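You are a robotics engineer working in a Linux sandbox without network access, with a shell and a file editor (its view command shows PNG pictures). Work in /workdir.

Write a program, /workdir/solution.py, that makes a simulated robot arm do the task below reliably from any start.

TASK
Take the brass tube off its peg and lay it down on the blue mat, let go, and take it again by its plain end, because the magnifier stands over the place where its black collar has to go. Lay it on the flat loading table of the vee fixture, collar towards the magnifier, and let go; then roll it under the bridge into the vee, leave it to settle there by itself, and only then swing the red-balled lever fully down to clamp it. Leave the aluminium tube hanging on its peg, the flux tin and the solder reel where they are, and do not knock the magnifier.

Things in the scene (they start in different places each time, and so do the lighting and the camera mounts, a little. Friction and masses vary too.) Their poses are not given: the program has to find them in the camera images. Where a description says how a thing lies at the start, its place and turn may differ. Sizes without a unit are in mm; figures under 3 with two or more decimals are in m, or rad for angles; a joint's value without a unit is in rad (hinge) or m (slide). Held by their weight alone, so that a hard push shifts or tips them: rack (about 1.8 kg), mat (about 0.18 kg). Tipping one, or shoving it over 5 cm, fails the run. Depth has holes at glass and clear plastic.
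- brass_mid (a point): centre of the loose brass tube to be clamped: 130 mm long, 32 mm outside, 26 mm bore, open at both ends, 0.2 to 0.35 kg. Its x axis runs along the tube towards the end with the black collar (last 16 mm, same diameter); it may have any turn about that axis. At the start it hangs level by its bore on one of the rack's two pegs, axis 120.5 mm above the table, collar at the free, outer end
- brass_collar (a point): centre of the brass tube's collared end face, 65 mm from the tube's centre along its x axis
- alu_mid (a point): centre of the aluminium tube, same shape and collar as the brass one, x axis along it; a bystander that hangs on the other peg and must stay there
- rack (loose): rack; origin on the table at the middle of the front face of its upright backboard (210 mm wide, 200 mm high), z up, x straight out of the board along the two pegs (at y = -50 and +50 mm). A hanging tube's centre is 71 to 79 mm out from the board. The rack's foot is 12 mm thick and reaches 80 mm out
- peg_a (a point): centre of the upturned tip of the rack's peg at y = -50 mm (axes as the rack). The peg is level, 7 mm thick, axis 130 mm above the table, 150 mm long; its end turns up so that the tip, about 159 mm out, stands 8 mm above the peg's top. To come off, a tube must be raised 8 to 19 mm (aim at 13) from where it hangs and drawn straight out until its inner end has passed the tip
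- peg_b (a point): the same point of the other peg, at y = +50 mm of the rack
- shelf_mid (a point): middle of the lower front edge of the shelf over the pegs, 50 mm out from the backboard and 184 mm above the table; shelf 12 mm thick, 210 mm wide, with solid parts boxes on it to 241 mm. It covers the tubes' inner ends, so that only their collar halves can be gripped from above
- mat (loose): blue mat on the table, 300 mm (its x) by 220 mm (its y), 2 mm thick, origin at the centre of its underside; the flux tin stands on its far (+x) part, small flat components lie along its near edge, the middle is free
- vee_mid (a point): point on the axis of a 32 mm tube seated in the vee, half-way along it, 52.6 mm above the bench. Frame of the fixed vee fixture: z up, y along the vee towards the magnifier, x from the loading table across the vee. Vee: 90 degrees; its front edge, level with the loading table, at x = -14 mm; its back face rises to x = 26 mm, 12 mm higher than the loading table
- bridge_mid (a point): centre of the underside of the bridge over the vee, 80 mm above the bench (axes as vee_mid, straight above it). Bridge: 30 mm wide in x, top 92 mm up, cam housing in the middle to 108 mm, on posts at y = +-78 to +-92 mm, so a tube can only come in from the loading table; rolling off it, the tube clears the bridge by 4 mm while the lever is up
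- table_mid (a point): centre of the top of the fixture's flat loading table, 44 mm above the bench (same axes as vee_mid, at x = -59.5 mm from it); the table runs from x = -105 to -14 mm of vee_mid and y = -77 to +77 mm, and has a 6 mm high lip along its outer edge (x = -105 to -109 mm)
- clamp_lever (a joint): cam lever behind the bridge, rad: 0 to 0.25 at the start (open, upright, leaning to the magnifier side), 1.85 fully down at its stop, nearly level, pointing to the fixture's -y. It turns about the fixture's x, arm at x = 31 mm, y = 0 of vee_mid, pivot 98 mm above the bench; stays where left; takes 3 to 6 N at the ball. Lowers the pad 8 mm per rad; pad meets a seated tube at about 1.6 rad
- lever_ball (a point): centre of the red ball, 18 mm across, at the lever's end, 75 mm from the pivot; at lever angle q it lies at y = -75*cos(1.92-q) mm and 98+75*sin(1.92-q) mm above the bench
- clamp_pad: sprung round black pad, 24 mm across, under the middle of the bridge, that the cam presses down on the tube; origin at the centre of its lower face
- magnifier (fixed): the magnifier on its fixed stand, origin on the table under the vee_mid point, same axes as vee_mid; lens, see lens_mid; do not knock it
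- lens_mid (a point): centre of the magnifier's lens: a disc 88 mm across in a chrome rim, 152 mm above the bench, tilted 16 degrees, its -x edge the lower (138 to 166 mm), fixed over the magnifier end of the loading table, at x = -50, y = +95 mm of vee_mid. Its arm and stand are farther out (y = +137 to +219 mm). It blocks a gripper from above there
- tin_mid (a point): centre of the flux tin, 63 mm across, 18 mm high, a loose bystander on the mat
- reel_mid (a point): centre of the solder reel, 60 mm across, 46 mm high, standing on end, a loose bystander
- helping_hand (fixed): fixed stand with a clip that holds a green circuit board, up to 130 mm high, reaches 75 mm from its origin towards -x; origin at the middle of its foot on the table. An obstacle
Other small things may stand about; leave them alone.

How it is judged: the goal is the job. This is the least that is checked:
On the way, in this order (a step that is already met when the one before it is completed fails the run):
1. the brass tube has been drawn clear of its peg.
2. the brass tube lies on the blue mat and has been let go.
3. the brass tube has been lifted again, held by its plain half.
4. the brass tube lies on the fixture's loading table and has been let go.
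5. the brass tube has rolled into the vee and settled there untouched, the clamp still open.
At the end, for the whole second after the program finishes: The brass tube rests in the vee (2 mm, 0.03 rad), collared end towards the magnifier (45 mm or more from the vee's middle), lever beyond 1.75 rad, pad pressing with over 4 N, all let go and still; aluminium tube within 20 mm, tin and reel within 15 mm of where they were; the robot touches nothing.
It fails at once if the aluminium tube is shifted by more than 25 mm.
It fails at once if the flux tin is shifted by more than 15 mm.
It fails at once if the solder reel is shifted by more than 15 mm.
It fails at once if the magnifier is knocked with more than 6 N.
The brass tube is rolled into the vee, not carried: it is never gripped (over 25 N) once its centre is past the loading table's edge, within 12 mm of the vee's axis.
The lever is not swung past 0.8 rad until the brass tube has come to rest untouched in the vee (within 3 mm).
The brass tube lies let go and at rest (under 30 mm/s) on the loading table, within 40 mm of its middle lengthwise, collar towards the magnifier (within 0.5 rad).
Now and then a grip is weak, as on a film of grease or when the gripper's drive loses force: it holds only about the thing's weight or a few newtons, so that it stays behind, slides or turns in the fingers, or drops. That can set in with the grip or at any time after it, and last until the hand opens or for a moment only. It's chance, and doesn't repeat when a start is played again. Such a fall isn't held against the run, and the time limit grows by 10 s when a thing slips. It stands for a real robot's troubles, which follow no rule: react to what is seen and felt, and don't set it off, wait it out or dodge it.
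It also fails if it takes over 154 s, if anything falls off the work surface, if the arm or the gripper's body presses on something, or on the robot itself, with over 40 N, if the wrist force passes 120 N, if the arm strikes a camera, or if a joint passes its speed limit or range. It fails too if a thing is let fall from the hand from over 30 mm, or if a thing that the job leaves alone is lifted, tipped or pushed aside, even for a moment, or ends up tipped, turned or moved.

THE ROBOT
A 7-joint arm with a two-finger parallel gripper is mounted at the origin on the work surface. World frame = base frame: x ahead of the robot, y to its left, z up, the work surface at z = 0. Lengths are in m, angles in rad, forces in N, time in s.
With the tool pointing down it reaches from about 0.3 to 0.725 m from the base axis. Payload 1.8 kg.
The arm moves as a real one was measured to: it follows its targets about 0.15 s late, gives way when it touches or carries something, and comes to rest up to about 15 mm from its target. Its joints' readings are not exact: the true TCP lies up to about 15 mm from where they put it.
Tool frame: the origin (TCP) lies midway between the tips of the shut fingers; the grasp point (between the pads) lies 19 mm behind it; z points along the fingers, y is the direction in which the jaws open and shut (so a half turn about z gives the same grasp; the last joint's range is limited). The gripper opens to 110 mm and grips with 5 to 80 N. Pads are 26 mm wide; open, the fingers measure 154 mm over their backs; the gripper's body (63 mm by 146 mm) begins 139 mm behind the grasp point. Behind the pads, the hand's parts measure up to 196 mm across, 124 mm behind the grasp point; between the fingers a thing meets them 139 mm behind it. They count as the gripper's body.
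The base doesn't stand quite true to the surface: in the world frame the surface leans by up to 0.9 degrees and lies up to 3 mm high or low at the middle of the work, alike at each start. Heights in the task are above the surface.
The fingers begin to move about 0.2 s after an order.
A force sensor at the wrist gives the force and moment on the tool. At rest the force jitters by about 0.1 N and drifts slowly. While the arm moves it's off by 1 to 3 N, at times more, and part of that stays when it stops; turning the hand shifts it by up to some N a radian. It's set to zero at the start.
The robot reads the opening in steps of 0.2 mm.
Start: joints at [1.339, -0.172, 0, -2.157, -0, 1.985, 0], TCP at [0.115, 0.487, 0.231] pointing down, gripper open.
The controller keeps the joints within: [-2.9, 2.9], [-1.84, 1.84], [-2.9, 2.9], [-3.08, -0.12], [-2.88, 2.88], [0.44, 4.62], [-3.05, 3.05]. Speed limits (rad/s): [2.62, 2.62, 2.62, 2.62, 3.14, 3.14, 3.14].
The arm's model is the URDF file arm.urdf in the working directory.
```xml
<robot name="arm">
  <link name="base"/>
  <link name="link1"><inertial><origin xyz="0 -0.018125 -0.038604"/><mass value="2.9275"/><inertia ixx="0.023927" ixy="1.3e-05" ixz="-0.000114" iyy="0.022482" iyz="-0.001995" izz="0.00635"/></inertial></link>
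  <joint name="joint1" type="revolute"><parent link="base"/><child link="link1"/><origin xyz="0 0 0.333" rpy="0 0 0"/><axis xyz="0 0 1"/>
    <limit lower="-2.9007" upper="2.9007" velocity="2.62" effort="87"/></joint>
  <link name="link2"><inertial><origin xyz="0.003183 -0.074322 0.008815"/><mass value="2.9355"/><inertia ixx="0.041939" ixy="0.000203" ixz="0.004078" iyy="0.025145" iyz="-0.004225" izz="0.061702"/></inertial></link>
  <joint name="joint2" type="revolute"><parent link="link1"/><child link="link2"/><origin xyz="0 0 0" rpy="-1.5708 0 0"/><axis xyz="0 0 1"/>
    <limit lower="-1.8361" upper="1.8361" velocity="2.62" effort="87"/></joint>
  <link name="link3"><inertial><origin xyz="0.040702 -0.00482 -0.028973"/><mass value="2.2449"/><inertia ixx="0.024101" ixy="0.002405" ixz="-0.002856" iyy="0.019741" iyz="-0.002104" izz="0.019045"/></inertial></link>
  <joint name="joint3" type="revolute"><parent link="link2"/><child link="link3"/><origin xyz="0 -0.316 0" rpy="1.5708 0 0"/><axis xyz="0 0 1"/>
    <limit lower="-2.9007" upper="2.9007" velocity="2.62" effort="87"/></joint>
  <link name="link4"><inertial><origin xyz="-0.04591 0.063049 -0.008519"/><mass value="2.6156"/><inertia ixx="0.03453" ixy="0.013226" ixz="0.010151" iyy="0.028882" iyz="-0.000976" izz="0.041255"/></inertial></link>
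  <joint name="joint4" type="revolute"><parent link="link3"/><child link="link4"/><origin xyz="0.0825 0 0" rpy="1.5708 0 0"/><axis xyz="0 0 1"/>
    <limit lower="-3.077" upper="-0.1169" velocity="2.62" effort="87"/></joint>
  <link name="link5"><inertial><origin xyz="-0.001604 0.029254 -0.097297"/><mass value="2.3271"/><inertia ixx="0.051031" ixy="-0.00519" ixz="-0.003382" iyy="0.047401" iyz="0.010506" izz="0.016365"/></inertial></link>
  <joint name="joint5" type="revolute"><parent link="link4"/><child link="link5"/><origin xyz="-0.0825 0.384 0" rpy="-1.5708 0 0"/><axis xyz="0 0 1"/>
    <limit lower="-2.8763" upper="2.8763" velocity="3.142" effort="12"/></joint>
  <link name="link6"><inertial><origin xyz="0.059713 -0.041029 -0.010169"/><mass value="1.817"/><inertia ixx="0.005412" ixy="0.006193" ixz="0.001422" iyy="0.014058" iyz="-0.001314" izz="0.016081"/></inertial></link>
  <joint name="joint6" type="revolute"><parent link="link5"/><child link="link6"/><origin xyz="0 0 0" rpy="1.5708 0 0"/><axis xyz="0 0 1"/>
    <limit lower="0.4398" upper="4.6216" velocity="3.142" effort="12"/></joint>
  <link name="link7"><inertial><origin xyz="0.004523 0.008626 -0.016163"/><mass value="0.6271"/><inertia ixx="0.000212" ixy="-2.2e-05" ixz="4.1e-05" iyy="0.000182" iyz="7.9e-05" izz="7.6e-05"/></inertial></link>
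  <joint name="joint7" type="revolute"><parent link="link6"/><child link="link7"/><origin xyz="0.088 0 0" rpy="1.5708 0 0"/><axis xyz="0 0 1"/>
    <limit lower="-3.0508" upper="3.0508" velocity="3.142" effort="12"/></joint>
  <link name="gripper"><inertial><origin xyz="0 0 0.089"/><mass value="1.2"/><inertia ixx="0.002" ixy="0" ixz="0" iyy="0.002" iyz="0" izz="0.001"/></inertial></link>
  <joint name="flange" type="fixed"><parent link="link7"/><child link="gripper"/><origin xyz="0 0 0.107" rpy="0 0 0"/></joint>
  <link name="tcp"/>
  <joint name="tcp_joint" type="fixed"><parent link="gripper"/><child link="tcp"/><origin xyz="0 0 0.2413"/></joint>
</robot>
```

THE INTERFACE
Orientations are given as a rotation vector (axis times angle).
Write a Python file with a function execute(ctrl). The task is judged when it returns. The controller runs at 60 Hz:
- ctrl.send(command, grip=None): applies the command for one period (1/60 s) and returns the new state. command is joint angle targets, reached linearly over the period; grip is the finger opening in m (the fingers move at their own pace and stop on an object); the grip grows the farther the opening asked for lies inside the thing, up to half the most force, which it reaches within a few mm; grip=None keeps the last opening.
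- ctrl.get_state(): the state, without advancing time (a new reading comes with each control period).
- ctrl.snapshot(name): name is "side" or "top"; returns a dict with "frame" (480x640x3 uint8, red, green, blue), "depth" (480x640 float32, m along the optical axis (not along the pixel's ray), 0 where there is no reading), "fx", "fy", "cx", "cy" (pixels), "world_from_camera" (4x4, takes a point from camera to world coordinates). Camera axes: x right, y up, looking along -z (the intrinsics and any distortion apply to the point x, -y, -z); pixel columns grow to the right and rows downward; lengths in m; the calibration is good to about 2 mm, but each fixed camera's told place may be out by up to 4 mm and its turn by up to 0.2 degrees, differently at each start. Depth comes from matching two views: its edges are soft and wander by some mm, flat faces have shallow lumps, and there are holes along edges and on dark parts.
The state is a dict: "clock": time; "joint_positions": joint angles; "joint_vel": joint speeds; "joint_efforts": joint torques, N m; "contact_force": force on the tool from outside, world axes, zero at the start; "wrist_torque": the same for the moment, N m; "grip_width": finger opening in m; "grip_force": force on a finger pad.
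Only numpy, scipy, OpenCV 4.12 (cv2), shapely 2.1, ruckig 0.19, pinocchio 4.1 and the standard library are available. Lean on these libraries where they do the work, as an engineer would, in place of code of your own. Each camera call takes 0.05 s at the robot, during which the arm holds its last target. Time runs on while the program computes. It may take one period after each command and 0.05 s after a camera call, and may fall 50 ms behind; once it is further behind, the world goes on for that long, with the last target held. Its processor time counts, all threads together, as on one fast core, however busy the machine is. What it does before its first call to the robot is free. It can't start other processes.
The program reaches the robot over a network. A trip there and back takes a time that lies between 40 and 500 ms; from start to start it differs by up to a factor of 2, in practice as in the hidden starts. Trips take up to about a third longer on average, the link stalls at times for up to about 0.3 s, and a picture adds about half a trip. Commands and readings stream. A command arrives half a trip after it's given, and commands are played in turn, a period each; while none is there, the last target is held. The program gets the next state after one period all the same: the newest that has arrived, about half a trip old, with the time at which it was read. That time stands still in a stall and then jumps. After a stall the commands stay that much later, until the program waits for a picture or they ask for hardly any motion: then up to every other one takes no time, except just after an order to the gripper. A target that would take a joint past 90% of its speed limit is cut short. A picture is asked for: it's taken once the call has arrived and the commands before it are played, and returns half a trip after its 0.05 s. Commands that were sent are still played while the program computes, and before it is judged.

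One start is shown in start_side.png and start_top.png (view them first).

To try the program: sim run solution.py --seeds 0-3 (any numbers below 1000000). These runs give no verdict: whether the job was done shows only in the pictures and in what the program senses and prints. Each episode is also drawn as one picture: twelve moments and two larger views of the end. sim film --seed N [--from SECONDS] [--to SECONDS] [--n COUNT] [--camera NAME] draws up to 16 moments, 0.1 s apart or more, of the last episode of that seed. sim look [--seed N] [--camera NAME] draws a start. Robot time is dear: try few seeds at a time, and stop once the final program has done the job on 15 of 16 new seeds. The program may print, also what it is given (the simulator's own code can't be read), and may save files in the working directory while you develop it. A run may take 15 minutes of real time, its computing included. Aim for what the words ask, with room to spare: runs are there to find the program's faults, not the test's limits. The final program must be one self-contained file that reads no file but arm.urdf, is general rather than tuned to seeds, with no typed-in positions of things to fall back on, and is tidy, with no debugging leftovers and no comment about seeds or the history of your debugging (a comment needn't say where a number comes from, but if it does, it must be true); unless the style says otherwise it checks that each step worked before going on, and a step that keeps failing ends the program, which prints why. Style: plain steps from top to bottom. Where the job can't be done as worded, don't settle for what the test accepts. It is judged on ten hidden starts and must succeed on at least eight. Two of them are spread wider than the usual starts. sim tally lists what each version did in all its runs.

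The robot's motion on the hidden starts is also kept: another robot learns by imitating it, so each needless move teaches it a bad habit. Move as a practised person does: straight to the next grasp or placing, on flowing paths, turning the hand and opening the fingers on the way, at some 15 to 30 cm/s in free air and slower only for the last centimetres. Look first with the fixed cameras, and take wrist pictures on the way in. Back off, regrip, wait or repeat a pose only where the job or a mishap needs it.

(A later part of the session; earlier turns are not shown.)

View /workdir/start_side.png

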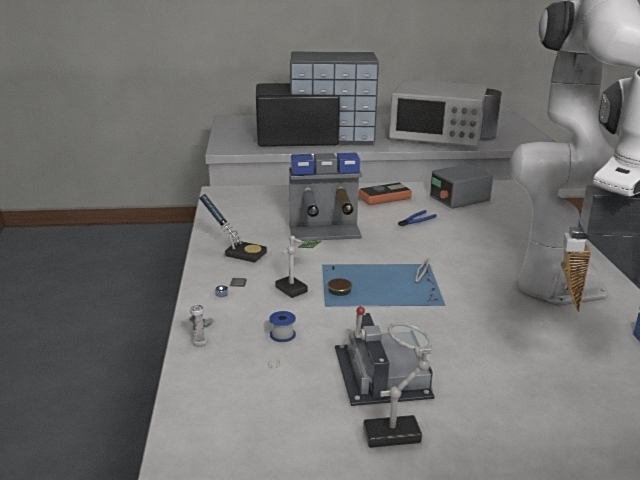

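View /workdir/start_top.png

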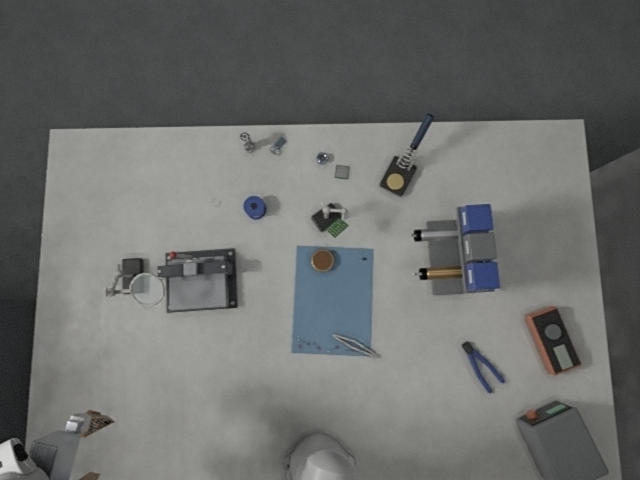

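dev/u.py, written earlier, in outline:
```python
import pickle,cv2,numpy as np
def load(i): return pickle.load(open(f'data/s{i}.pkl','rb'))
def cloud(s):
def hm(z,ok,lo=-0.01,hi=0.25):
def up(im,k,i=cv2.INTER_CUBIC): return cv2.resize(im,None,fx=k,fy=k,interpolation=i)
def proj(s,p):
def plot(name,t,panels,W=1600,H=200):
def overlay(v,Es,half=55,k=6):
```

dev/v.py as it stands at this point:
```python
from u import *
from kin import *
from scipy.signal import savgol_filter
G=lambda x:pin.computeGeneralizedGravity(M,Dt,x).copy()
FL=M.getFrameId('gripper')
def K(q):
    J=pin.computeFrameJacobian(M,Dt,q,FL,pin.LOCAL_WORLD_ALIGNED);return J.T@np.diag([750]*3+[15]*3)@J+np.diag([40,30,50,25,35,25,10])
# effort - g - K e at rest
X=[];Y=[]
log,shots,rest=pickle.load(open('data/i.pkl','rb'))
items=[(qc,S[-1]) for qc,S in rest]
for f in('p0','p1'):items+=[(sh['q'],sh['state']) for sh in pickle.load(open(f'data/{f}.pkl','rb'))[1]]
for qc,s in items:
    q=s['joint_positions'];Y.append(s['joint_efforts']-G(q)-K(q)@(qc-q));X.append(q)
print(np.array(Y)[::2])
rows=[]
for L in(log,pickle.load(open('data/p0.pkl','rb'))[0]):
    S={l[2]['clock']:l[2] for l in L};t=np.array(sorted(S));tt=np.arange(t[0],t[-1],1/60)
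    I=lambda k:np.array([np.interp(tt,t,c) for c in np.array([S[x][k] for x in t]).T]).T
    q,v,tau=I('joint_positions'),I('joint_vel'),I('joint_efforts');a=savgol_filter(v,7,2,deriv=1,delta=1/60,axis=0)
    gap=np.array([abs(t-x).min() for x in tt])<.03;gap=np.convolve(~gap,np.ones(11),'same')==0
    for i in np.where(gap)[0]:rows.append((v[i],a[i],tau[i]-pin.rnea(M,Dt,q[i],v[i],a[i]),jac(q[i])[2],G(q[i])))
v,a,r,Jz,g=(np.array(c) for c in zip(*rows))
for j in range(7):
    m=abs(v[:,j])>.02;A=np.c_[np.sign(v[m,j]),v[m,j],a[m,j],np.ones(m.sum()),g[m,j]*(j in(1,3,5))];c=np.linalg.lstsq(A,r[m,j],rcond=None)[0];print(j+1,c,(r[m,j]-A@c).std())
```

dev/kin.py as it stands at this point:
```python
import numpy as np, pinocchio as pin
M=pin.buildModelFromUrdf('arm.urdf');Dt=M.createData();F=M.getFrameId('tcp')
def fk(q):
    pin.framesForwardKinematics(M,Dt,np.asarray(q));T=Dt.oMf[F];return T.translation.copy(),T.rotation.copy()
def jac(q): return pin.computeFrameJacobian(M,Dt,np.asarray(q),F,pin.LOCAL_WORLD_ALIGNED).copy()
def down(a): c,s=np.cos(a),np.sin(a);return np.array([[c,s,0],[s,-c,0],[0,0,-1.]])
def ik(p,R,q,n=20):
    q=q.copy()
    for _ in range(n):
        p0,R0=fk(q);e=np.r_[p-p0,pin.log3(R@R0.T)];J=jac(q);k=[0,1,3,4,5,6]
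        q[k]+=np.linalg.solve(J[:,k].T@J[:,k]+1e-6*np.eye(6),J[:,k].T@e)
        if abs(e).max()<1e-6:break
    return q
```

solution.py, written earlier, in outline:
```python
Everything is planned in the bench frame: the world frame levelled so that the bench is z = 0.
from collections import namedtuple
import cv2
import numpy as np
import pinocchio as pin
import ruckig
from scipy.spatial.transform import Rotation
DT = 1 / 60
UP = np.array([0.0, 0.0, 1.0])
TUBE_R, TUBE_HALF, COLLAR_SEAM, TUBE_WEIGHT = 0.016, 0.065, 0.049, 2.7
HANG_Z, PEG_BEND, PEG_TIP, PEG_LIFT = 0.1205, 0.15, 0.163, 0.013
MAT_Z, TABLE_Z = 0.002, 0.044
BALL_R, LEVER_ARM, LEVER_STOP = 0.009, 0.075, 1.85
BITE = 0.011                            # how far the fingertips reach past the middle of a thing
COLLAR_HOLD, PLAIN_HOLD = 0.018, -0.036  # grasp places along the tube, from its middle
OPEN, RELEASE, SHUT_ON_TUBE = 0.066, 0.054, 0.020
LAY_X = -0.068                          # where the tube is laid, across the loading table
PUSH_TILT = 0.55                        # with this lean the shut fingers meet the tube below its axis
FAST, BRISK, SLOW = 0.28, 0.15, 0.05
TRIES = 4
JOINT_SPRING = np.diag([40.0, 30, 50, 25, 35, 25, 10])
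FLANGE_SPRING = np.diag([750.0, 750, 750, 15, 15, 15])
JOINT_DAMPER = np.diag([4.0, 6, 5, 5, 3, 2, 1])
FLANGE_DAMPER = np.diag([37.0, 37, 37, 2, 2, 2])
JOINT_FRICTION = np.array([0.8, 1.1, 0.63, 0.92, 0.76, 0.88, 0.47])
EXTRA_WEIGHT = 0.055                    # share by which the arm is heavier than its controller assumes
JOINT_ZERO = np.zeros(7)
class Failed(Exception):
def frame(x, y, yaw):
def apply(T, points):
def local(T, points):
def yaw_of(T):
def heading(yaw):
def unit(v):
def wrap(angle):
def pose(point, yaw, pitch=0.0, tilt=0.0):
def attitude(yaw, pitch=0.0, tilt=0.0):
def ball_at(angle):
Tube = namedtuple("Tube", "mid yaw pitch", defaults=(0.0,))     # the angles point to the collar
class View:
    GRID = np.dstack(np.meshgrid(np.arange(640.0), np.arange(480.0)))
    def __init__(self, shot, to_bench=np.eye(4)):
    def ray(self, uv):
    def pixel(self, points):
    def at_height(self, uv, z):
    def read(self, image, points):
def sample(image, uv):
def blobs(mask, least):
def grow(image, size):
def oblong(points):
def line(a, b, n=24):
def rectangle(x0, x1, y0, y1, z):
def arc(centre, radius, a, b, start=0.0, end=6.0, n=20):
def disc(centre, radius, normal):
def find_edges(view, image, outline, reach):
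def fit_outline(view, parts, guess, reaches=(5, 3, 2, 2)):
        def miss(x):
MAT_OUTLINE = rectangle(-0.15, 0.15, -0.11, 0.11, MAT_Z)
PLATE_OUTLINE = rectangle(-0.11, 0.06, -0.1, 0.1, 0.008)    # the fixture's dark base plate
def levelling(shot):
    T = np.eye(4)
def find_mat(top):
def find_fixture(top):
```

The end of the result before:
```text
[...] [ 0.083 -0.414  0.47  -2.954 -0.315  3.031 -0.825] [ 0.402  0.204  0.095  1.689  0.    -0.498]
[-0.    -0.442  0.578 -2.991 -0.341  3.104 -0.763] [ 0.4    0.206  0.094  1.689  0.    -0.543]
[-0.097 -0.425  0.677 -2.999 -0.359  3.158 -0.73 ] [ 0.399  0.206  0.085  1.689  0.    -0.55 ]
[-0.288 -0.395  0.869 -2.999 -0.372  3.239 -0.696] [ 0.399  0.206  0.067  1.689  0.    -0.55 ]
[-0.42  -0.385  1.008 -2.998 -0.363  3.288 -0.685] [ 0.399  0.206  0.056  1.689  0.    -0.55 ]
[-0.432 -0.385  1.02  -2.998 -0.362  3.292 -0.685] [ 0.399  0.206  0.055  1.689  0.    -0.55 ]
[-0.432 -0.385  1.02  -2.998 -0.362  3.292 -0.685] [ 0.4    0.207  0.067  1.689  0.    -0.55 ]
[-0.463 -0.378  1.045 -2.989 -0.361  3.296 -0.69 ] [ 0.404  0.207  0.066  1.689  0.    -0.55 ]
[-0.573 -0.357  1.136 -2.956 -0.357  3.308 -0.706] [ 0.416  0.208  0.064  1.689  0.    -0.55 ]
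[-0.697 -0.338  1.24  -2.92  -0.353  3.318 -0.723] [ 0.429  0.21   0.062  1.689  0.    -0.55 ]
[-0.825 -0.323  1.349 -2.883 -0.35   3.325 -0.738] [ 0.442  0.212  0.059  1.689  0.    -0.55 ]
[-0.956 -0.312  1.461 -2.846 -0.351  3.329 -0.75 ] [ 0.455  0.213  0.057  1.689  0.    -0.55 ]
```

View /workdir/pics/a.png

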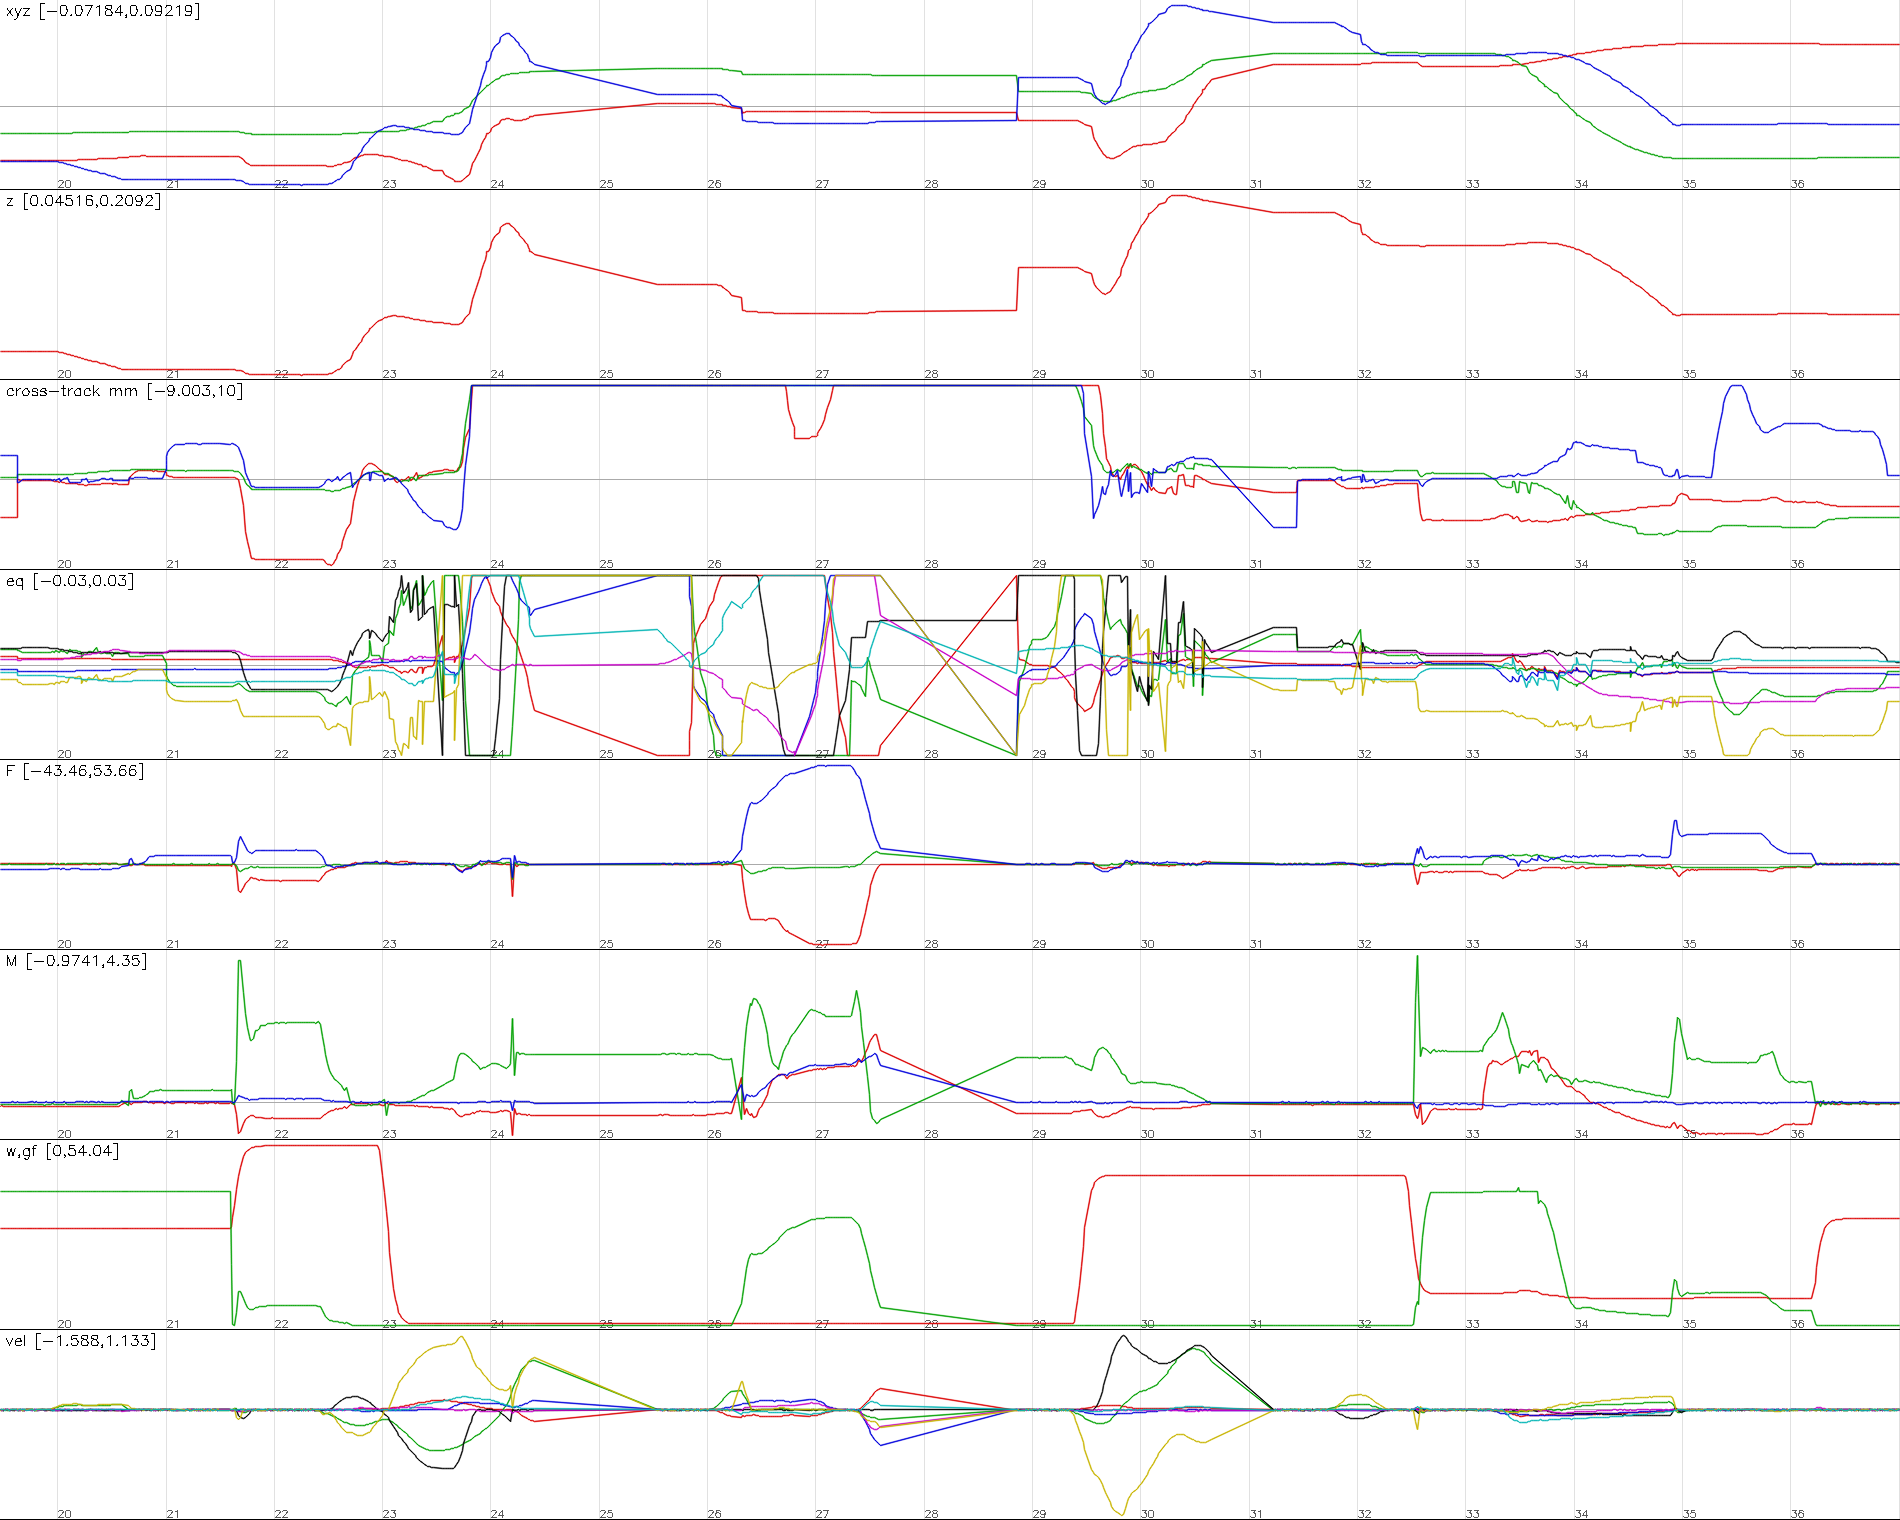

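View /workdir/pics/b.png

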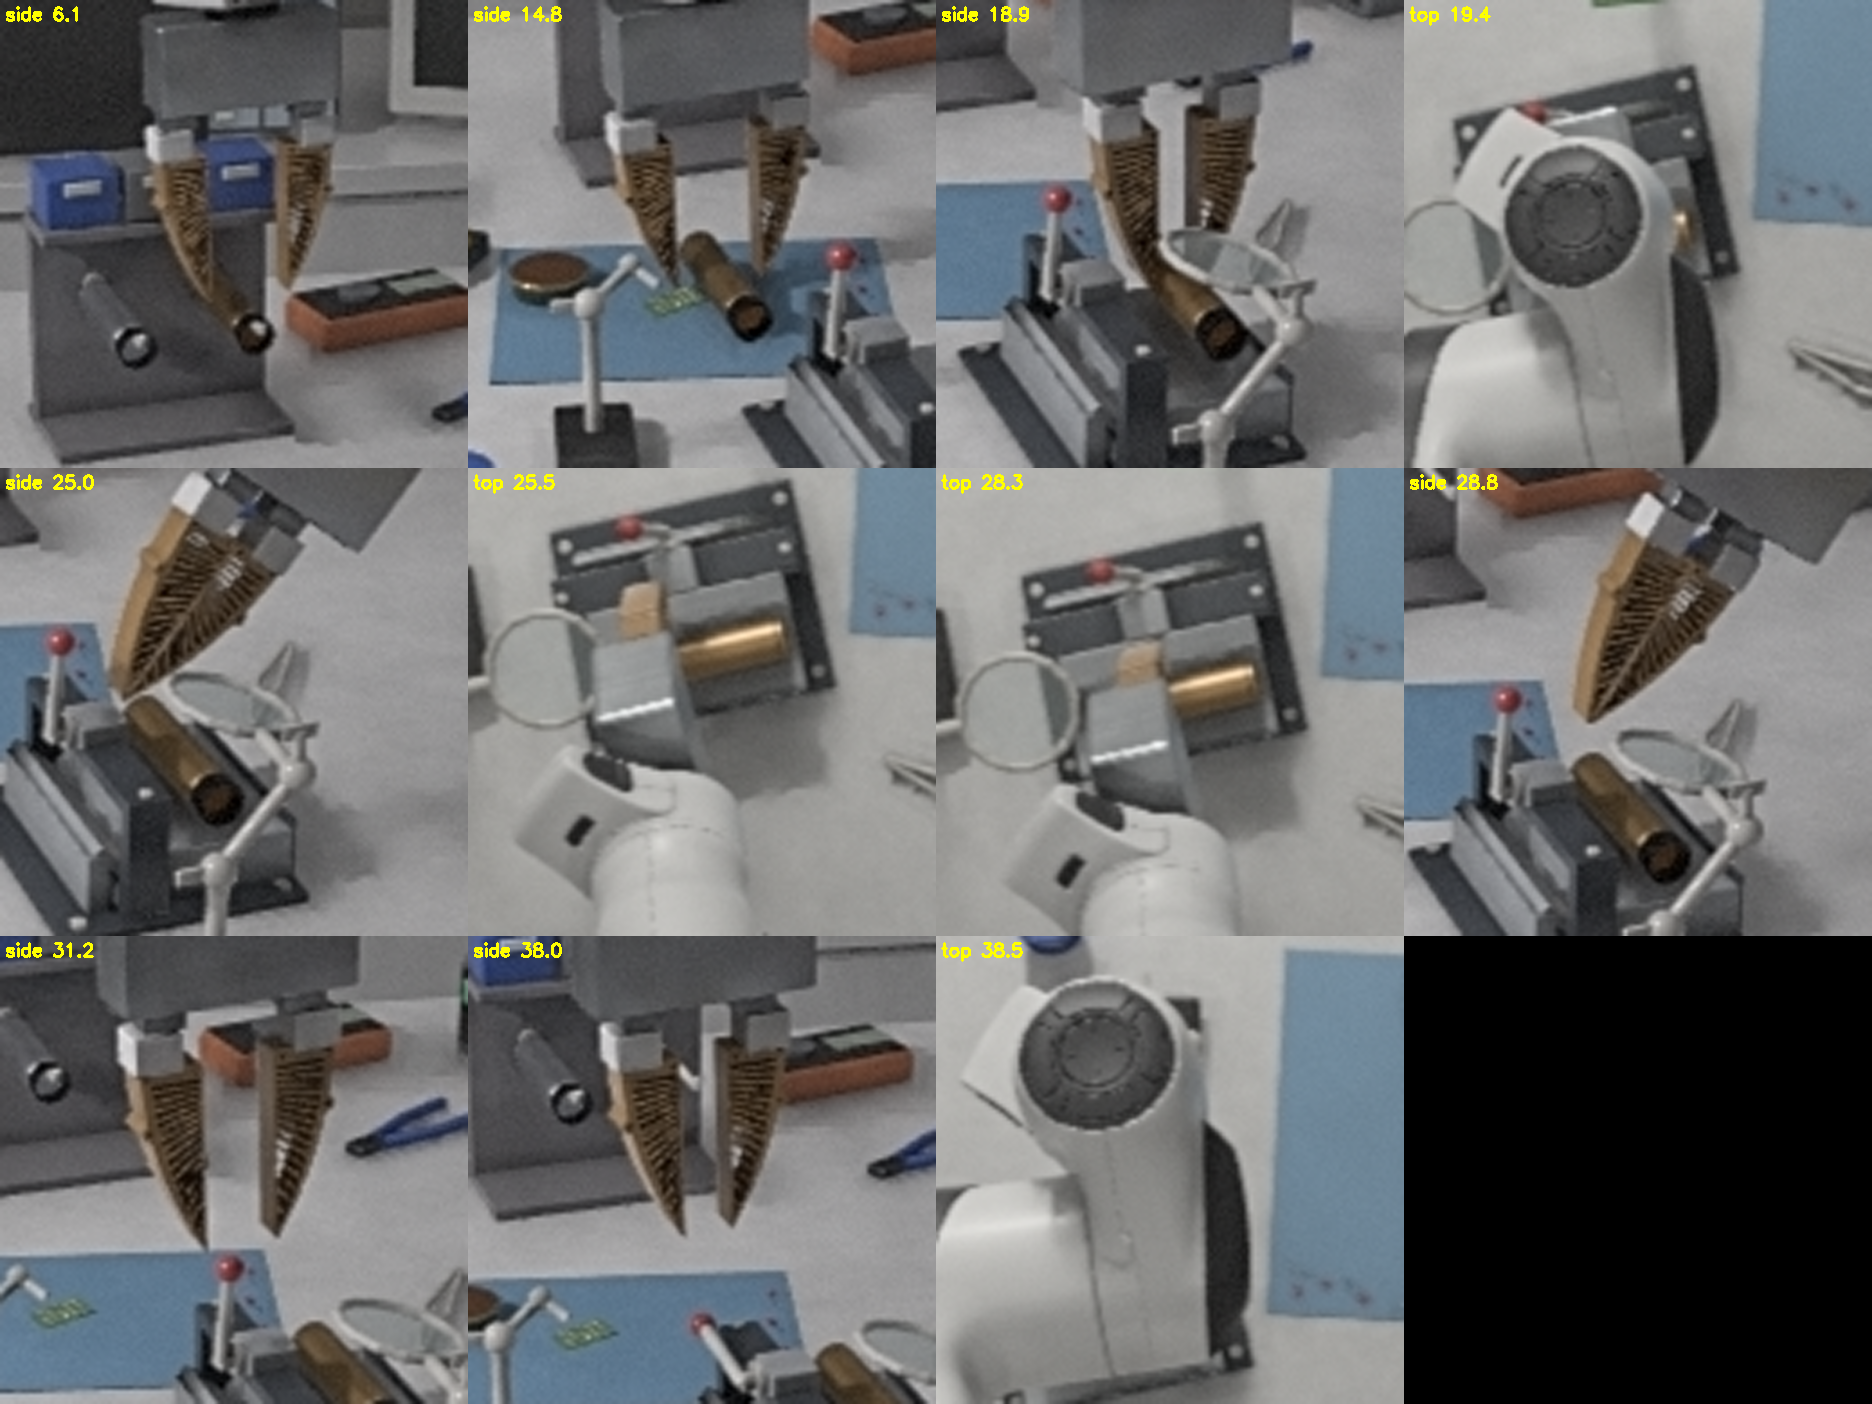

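```bash
cd /workdir; cat > dev/v.py <<'E'
from u import *
for s in(0,7,6):
    log,sh=pickle.load(open(f'data/r{s}.pkl','rb'));k0,k1=sh[7][3],sh[8][3];M0=log[k0+3][2]['wrist_torque']
    print(s)
    for l in log[k0+20:k1:4]:print('%.2f'%l[2]['clock'],(l[5]*1e3).round(1),l[2]['contact_force'].round(1),(l[2]['wrist_torque']-M0).round(2),round(l[2]['grip_force'],2))
E
python dev/v.py
cat > dev/cal.py <<'E'
from u import *
import sys;sys.path.insert(0,'.')
from solution import *
import kin
obs=[]
def add(seed,shots,first):
    class C:
        def snapshot(s,n):return first[n]
    sc=Scene(C())
    L={n:levelling(first[n]) for n in first};print(seed,[ (L[n]@[.5,0,0,1])[2].round(4) for n in L],apply(sc.to_bench['side'],[.5,0,0]))
    for shot,st in shots:
        v=View(shot,sc.to_bench['side']);q=st['joint_positions'];w=st['grip_width']
        if st['grip_force']>5:w+=.002
        p,R=kin.fk(q);T=np.eye(4);T[:3,:3]=R;T[:3,3]=p;T=sc.level@T
        if abs(R[1,0])<.7 or p[0]<.2:continue
        ac=unit(np.cross(UP,T[:3,0]))
        def mv(x):
            A=T.copy();A[:3,3]+=x[0]*ac+x[1]*UP;A[:3,:3]=Rotation.from_rotvec(x[2]*T[:3,0]).as_matrix()@A[:3,:3];return A
        parts=[(v.orange,.06,lambda x:finger_outline(v,mv(x),w)),(-v.dark,.1,lambda x:mount_outline(v,mv(x),w))]
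        x,_=fit_outline(v,parts[:1],[.005,-.012,.02],(8,5));x,sh=fit_outline(v,parts,x,(4,3,2))
        Lp=local(mv(x),v.points);m=(abs(Lp[...,1])<.055)&(abs(Lp[...,2]+.19)<.018)&(abs(Lp[...,0]-.0315)<.03);dy=np.median(Lp[m][:,0])-.0315
        print('   ',T[:3,3],q.round(2),(x*1e3).round(1),round(sh,2),round(dy*1e3,1))
        if sh>.6:obs.append(dict(seed=seed,q=q,level=sc.level,T=T,seen=mv(x),eye=v.eye,dy=dy,tau=st['joint_efforts']))
for f,seed in(('p0',100),('p1',101),('p2',102),('i',103)):
    S=pickle.load(open(f'data/{f}.pkl','rb'))[1];add(seed,[(s['side'],s['state']) for s in S],{n:S[0][n] for n in('top','side')})
for seed in map(int,sys.argv[1:]):
    log,S=pickle.load(open(f'data/r{seed}.pkl','rb'));add(seed,[(s[1],s[2]) for s in S[2:] if s[0]=='side' and abs(s[2]['joint_vel']).max()<.03],{s[0]:s[1] for s in S[:2]})
pickle.dump(obs,open('data/obs.pkl','wb'))
E
python dev/cal.py 0 1 2 6 7
```

```text
0
26.12 [366.7 332.8  55.6] [-0.3  0.1 -0.1] [-0.01 -0.01 -0.  ] 0.0
26.19 [366.7 332.8  55.6] [-0.3  0.1 -0.1] [-0.   -0.01  0.  ] 0.0
26.23 [366.7 332.8  55.6] [-0.3 -0.  -0. ] [-0.02 -0.    0.01] 0.0
26.30 [366.7 332.8  55.6] [-0.3  0.1 -0.2] [ 0.01 -0.    0.01] 0.0
26.39 [367.  332.6  55.7] [-0.6 -0.2 -0.1] [0.01 0.07 0.  ] 0.0
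26.44 [368.2 332.4  56.3] [-1.  -0.2 -0.2] [0.01 0.11 0.01] 0.0
26.51 [370.9 331.9  57.4] [-1.   0.4 -0.1] [0.   0.12 0.01] 0.0
26.61 [378.4 331.   59.8] [-1.1  0.4  0.5] [0.04 0.1  0.02] 0.0
26.67 [384.4 330.4  60.8] [-1.   0.5  0.7] [0.   0.14 0.  ] 0.29
26.73 [388.8 330.2  61.1] [-0.7 -0.3  0.2] [ 0.    0.02 -0.01] 0.0
26.78 [394.7 330.2  61.1] [-0.6 -0.4  0. ] [-0.01  0.01 -0.01] 0.0
26.85 [399.6 330.3  60.6] [-1.1  0.1 -0.1] [-0.    0.03 -0.  ] 0.0
26.92 [405.6 330.6  59.8] [-0.3  0.3 -0.2] [-0.01  0.02  0.01] 0.0
26.92 [406.2 330.6  59.7] [-0.3  0.3 -0.2] [-0.01  0.02  0.01] 0.0
26.92 [406.2 330.6  59.7] [-0.3  0.3 -0.2] [-0.01  0.02  0.01] 0.0
27.13 [406.2 330.6  59.7] [-0.2  0.1  0. ] [0.02 0.03 0.01] 0.0
27.20 [426.5 332.3  57.2] [-0.6 -0.1  0.1] [-0.   -0.01  0.  ] 0.0
27.27 [430.8 332.7  56.7] [0.8 0.  0. ] [-0.01 -0.09 -0.01] 0.0
27.33 [433.2 333.2  55.6] [ 0.6  0.2 -0.2] [ 0.   -0.09 -0.01] 0.0
27.36 [433.5 333.4  55.2] [ 0.2  0.1 -0.2] [-0.   -0.05 -0.01] 0.0
27.43 [433.4 334.   53.9] [-0.4  0.1 -0.2] [-0.02  0.05 -0.01] 0.0
27.53 [434.4 334.4  53.5] [-0.3  0.2  0. ] [-0.    0.03  0.  ] 0.0
27.60 [435.9 334.6  54.1] [-0.2  0.2  0.2] [ 0.01 -0.02 -0.  ] 0.0
27.67 [436.9 334.7  54.5] [-0.1  0.3 -0. ] [ 0.01 -0.04  0.01] 0.0
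27.74 [437.1 334.6  54.5] [-0.3  0.3  0.1] [ 0.04 -0.01  0.02] 0.0
27.79 [436.8 334.6  54.6] [ 0.2  0.  -0.3] [-0.04 -0.04 -0.02] 0.0
7
27.31 [501.3 229.5  56.5] [-0.3  0.1  0. ] [-0.01 -0.    0.  ] 0.0
27.37 [501.3 229.5  56.5] [-0.3 -0.   0.1] [-0.02 -0.    0.02] 0.0
27.43 [501.3 229.5  56.5] [-0.4  0.1  0.1] [-0.02 -0.    0.01] 0.0
27.50 [501.3 229.5  56.5] [-0.4  0.1  0.1] [-0.    0.01  0.  ] 0.0
27.57 [501.4 229.4  56.5] [-0.9  0.2 -0.1] [0.02 0.05 0.01] 0.0
27.62 [502.6 229.   56.6] [-1.   0.   0.1] [0.02 0.1  0.01] 0.0
27.69 [505.  228.3  56.9] [-0.9  0.1 -0. ] [0.02 0.08 0.01] 0.0
27.76 [509.3 227.1  57.2] [-3.1  0.3  1.2] [ 0.09  0.74 -0.04] 1.57
27.82 [514.  226.1  57.3] [-1.6  0.1  1.6] [-0.02  0.2  -0.03] 0.83
27.86 [517.9 225.2  57.4] [-0.4  0.1  0.3] [0.02 0.04 0.01] 0.01
27.97 [525.2 223.6  57.6] [-0.4 -0.2 -0.1] [0.   0.04 0.01] 0.15
28.04 [530.9 222.3  57.6] [-0.4  0.3  0.1] [-0.    0.01  0.  ] 0.01
28.11 [535.9 221.   57.2] [-0.7  0.3  0.2] [-0.01  0.    0.  ] 0.0
28.16 [539.5 220.2  56.8] [-0.8 -0.1 -0.3] [ 0.    0.03 -0.01] 0.0
28.23 [544.3 219.2  56.4] [-0.2  0.5  0.1] [-0.03 -0.04 -0.  ] 0.0
28.29 [548.6 218.4  55.9] [0.  0.7 0.1] [ 0.    0.03 -0.01] 0.0
28.36 [552.6 217.7  55.5] [-0.2  0.1  0. ] [ 0.01  0.03 -0.  ] 0.0
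28.44 [558.3 216.6  55.4] [-0.8  0.1 -0.2] [ 0.02  0.02 -0.  ] 0.0
28.51 [563.3 215.5  55.6] [-0.1  0.2  0.2] [-0.02 -0.03  0.  ] 0.0
28.58 [568.2 214.4  55.7] [ 0.1  0.3 -0.1] [-0.03 -0.08  0.02] 0.0
28.65 [570.6 214.   55.4] [0.1 0.  0. ] [-0.03 -0.08  0.01] 0.0
28.67 [571.1 213.9  55.3] [-0.  -0.1 -0. ] [-0.03 -0.06  0.  ] 0.0
28.73 [571.6 214.1  54.9] [-0.3  0.3 -0. ] [ 0.01 -0.01  0.02] 0.0
28.84 [571.6 214.3  54.5] [-0.1  0.2 -0. ] [-0.    0.02  0.01] 0.0
28.91 [571.6 214.3  55. ] [ 0.4  0.3 -0.7] [ 0.   -0.06  0.03] 0.0
28.97 [570.4 214.4  56.5] [ 0.6 -0.8 -0.5] [-0.06 -0.07 -0.01] 0.0
29.03 [566.8 215.4  59.9] [ 0.8 -0.6 -0.5] [-0.04 -0.04  0.  ] 0.0
6
30.23 [396.6 208.8  62.5] [-0.2  0.1  0.1] [-0.01  0.   -0.  ] 0.0
30.32 [396.6 208.8  62.5] [-0.2 -0.   0.1] [-0.    0.01 -0.01] 0.0
30.38 [396.6 208.8  62.5] [-0.2  0.   0.1] [ 0.01 -0.01 -0.02] 0.0
30.44 [396.6 208.8  62.5] [-0.3  0.1  0.1] [-0.  0. -0.] 0.0
30.51 [396.6 208.8  62.5] [-0.2  0.1 -0. ] [ 0.01  0.   -0.01] 0.0
30.59 [396.6 208.8  62.5] [-0.4 -0.   0. ] [-0.02  0.03 -0.01] 0.0
30.66 [396.9 209.   62.6] [-0.9 -0.2 -0.4] [-0.04  0.11 -0.01] 0.0
30.73 [398.8 209.8  63. ] [-1.   0.3 -0.4] [-0.01  0.08  0.  ] 0.0
30.75 [400.1 210.3  63.2] [-1.   0.1 -0.1] [ 0.01  0.08 -0.  ] 0.0
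30.82 [404.7 211.4  63.5] [-0.5  0.4  0. ] [-0.    0.01  0.01] 0.0
30.84 [408.  211.9  63.5] [ 0.   0.2 -0.1] [0.02 0.02 0.  ] 0.0
30.97 [416.3 212.7  62.2] [-0.9 -0.1  0.7] [-0.01  0.14 -0.01] 0.4
31.03 [421.4 213.1  61.3] [-0.2 -0.   0.1] [-0.    0.02 -0.01] 0.0
31.04 [423.3 213.3  60.9] [-0.2  0.1  0.2] [ 0.    0.01 -0.01] 0.0
31.11 [427.3 213.6  60.3] [-0.1 -0.  -0.1] [-0.    0.01  0.01] 0.0
31.18 [432.3 214.2  59.6] [ 0.8 -0.1 -0.3] [ 0.   -0.08  0.01] 0.0
31.29 [437.8 215.5  58.7] [-0.5  0.3 -0.1] [-0.02  0.04 -0.01] 0.0
31.36 [441.  216.6  57.8] [-1.   0.2 -0.2] [-0.    0.04  0.  ] 0.0
31.40 [443.5 217.2  57.2] [-0.7  0.2 -0.2] [-0.    0.06  0.01] 0.0
31.47 [448.3 217.8  56.6] [-0.7 -0.1  0.1] [0.   0.03 0.  ] 0.0
31.57 [453.7 218.2  56.2] [-0.6 -0.3 -0.3] [-0.02  0.   -0.01] 0.0
31.63 [462.1 218.6  55.6] [-0.3 -0.1  0.1] [-0.01 -0.03 -0.  ] 0.0
31.71 [467.1 219.   55. ] [-0.2  0.1  1. ] [-0.02 -0.08 -0.02] 0.58
31.77 [470.  219.6  54.6] [-1.1 -0.2  2.5] [-0.06 -0.13 -0.05] 1.25
31.84 [471.3 220.1  54.6] [-1.  -0.2  2.3] [-0.05 -0.09 -0.02] 1.1
31.84 [471.5 220.1  54.6] [-1.  -0.2  2.3] [-0.05 -0.09 -0.02] 1.1
31.87 [471.6 220.1  54.6] [-1.1 -0.2  2.3] [-0.06 -0.08 -0.02] 1.13
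100 [np.float64(-0.0017), np.float64(-0.0012)] [ 0.5035 -0.0039 -0.0012]
    [0.4223 0.2516 0.2673] [ 0.56 -0.23 -0.02 -2.13  0.    1.92 -1.01] [ 6.3 -9.9 31.4] 0.85 -6.4
    [ 0.4815 -0.1709  0.2739] [-0.32 -0.17 -0.02 -2.04  0.    1.88 -1.89] [  3.2 -12.6  26.1] 0.85 -3.7
    [0.4945 0.0478 0.1975] [ 0.09 -0.13  0.01 -2.2  -0.    2.04 -1.45] [  5.8 -11.4  20.6] 0.83 -4.8
    [0.2945 0.0452 0.0997] [ 0.15 -0.66  0.01 -2.93 -0.    2.24 -1.43] [ 6.9 -7.5 26.7] 0.96 -5.2
101 [np.float64(0.0072), np.float64(-0.0007)] [ 0.4961  0.0055 -0.0007]
    [0.4229 0.2517 0.2752] [ 0.56 -0.23 -0.02 -2.14 -0.    1.92 -1.01] [ 15.4 -18.9  27.6] 0.97 -0.8
    [ 0.4822 -0.1708  0.282 ] [-0.32 -0.17 -0.02 -2.04  0.    1.88 -1.89] [  8.4 -20.   22.1] 0.88 -0.2
    [0.495  0.0478 0.2055] [ 0.09 -0.13  0.01 -2.2  -0.    2.04 -1.45] [ 14.3 -19.7  28.3] 0.94 2.4
    [0.2949 0.0452 0.1081] [ 0.15 -0.66  0.01 -2.92  0.    2.24 -1.43] [ 15.4 -16.4  28.3] 0.83 -1.3
102 [np.float64(-0.0022), np.float64(0.0019)] [ 0.4959 -0.0051  0.0019]
    [0.4238 0.2513 0.2663] [ 0.56 -0.23 -0.02 -2.13  0.    1.92 -1.01] [ 5.2 -8.  24.4] 0.93 -6.8
    [ 0.4831 -0.1711  0.2723] [-0.32 -0.17 -0.02 -2.04 -0.    1.88 -1.89] [ 2.1 -9.9 13.7] 0.94 -4.7
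    [0.4957 0.0476 0.196 ] [ 0.09 -0.13  0.01 -2.2  -0.    2.04 -1.45] [ 4.8 -8.8 18.3] 0.97 -6.9
    [0.2951 0.0451 0.0993] [ 0.15 -0.66  0.01 -2.92 -0.    2.24 -1.43] [ 5.6 -6.  22.9] 0.88 -5.7
103 [np.float64(-0.0028), np.float64(-0.006)] [ 0.5    -0.0055 -0.006 ]
    [0.453  0.2996 0.2972] [ 0.61 -0.08 -0.02 -1.89 -0.    1.83 -0.96] [10.7 -7.9 33. ] 0.86 -10.3
    [ 0.6214 -0.2569  0.3106] [-0.37  0.37 -0.01 -1.25 -0.01  1.63 -1.77] [  2.3 -10.6  23.8] 0.85 -5.2
0 [np.float64(-0.0017), np.float64(-0.0012)] [ 0.5035 -0.0039 -0.0012]
    [ 0.409  -0.2541  0.1607] [ 0.42 -0.29 -0.93 -2.33 -0.28  2.14 -1.71] [  3.1 -12.2  24.1] 0.9 0.0
    [ 0.4458 -0.1377  0.0184] [ 0.07  0.06 -0.36 -2.51  0.02  2.56 -1.93] [  9.1 -11.1  31.5] 0.8 -0.4
    [0.3995 0.3024 0.0723] [ 0.42  0.04  0.23 -2.36 -0.02  2.4  -0.96] [ 8.3 -6.6 32. ] 0.67 -9.3
    [0.3667 0.3329 0.0593] [ 0.28 -0.1   0.6  -2.69 -1.33  2.74  0.5 ] [ 0.7 -4.5 18.9] 0.59 -12.8
    [0.3911 0.324  0.1082] [ 0.37 -0.24  0.46 -2.72 -1.11  2.77  0.23] [ 1.6 -7.2 26.7] 0.79 -11.1
    [0.4946 0.2657 0.1805] [ 0.53  0.05 -0.04 -2.03 -0.    2.09 -1.13] [  8.2 -10.3  37.3] 0.5 -5.4
1 [np.float64(0.0072), np.float64(-0.0007)] [ 0.4961  0.0055 -0.0007]
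    [ 0.4826 -0.3699  0.1641] [ 0.14  0.29 -0.86 -1.89  0.25  2.07 -2.58] [  4.9 -22.3   8. ] 0.93 3.5
    [ 0.5589 -0.1612  0.03  ] [-0.    0.33 -0.28 -2.1   0.13  2.42 -2.14] [ 13.3 -23.3  22.3] 0.82 6.3
    [0.4244 0.0762 0.087 ] [ 0.13 -0.18  0.05 -2.59  0.01  2.41 -1.6 ] [ 18.9 -19.9  45.3] 0.6 0.3
    [0.4725 0.1347 0.1462] [ 0.16 -0.4   0.16 -3.07  0.02  3.36 -1.47] [ 13.3 -19.8  28.7] 0.95 -2.3
    [0.4577 0.1136 0.1611] [ 0.19 -0.56  0.08 -3.07  0.01  3.13 -1.51] [ 13.4 -21.5  19.5] 0.94 -0.9
    [0.5109 0.149  0.2162] [ 0.24 -0.06  0.05 -2.09 -0.    2.03 -1.49] [ 16.6 -22.2  38.7] 0.89 2.9
    [0.5311 0.0571 0.1988] [ 0.15 -0.04 -0.04 -2.12 -0.01  2.07 -1.65] [ 14.8 -23.3  26.9] 0.9 3.4
2 [np.float64(-0.0022), np.float64(0.0019)] [ 0.4959 -0.0051  0.0019]
    [ 0.4426 -0.3285  0.1625] [ 0.34  0.04 -0.99 -2.11  0.04  2.13 -2.08] [ 0.  -9.4  5.8] 0.97 -3.8
    [ 0.5617 -0.1136  0.0174] [ 0.08  0.31 -0.28 -2.14  0.12  2.44 -1.77] [ 6.4 -8.5 33.5] 0.93 -5.3
    [0.3875 0.1225 0.0704] [ 0.2  -0.23  0.12 -2.67  0.03  2.44 -1.2 ] [ 6.4 -5.7 24. ] 0.67 -5.9
    [0.3937 0.2091 0.0988] [-0.04 -0.56  0.77 -3.07 -0.25  3.14 -0.51] [ 0.4 -5.4 17.4] 0.61 -12.7
    [0.4037 0.1725 0.1316] [ 0.12 -0.66  0.52 -3.07 -0.21  2.96 -0.68] [ 1.9 -6.9 23.4] 0.8 -11.5
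    [0.4865 0.1684 0.2024] [ 0.31 -0.11  0.03 -2.17 -0.    2.06 -1.15] [ 4.7 -8.5  7.9] 0.98 -7.1
    [0.4833 0.0757 0.1846] [ 0.22 -0.18 -0.05 -2.28 -0.02  2.11 -1.32] [  4.7 -10.5  22.2] 0.99 -6.5
6 [np.float64(0.0031), np.float64(-0.0033)] [ 0.4987 -0.0063 -0.0033]
    [ 0.632  -0.267   0.1645] [-0.02  0.48 -0.47 -1.52  0.22  1.95 -2.05] [  4.6 -16.8  26.9] 1.0 -2.1
    [ 0.439  -0.1307  0.0248] [-0.19  0.02 -0.1  -2.54 -0.01  2.56 -1.96] [ 11.6 -12.6  26.6] 0.87 -5.1
    [0.4429 0.1791 0.0756] [ 0.14 -0.03  0.25 -2.44 -0.    2.41 -1.3 ] [13.6 -1.1 19.9] 0.53 -9.5
    [0.4106 0.2101 0.0614] [-0.43 -0.36  1.01 -3.   -0.36  3.3  -0.69] [ 18.8  -9.1 121. ] 0.36 -12.9
    [0.442  0.2056 0.0977] [-0.21 -0.36  0.74 -2.93 -0.3   3.17 -0.83] [17.1 -1.2 41.3] 0.58 -12.8
    [0.5392 0.2514 0.195 ] [ 0.31  0.14  0.14 -1.89 -0.03  2.03 -1.23] [ 16.6 -14.6  39.3] 0.7 -6.5
    [0.5489 0.1533 0.1888] [ 0.24  0.07  0.04 -1.99 -0.01  2.06 -1.4 ] [ 13.3 -16.1  27.8] 0.87 -5.9
7 [np.float64(0.0001), np.float64(-0.0031)] [ 0.496  -0.005  -0.0031]
    [ 0.5297 -0.2462  0.164 ] [ 0.24  0.16 -0.7  -1.98  0.11  2.1  -1.98] [  6.2 -11.   18. ] 0.98 -4.2
    [ 0.436  -0.1264  0.0186] [ 0.04  0.02 -0.32 -2.56  0.    2.58 -1.65] [ 9.2 -8.3 17.2] 0.79 -6.9
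    [0.5291 0.1902 0.0726] [ 0.27  0.19  0.08 -2.15 -0.03  2.35 -1.  ] [ 9.  -8.  15.3] 0.65 -8.5
    [0.5075 0.229  0.0628] [ 0.38  0.04  0.12 -2.52 -1.22  2.76  0.25] [ 6.7 -6.5 17. ] 0.85 -10.7
    [0.5316 0.2163 0.1056] [ 0.39 -0.03  0.08 -2.51 -1.02  2.75  0.01] [ 7.9 -8.2 24.2] 0.83 -12.3
    [0.6374 0.2323 0.2023] [ 0.37  0.4  -0.01 -1.5  -0.    1.9  -1.01] [ 10.  -12.2  36. ] 0.96 -8.1
    [0.6178 0.1323 0.1872] [ 0.26  0.25 -0.04 -1.75  0.01  2.   -1.16] [ 10.5 -12.3  38.2] 0.99 -7.0
```

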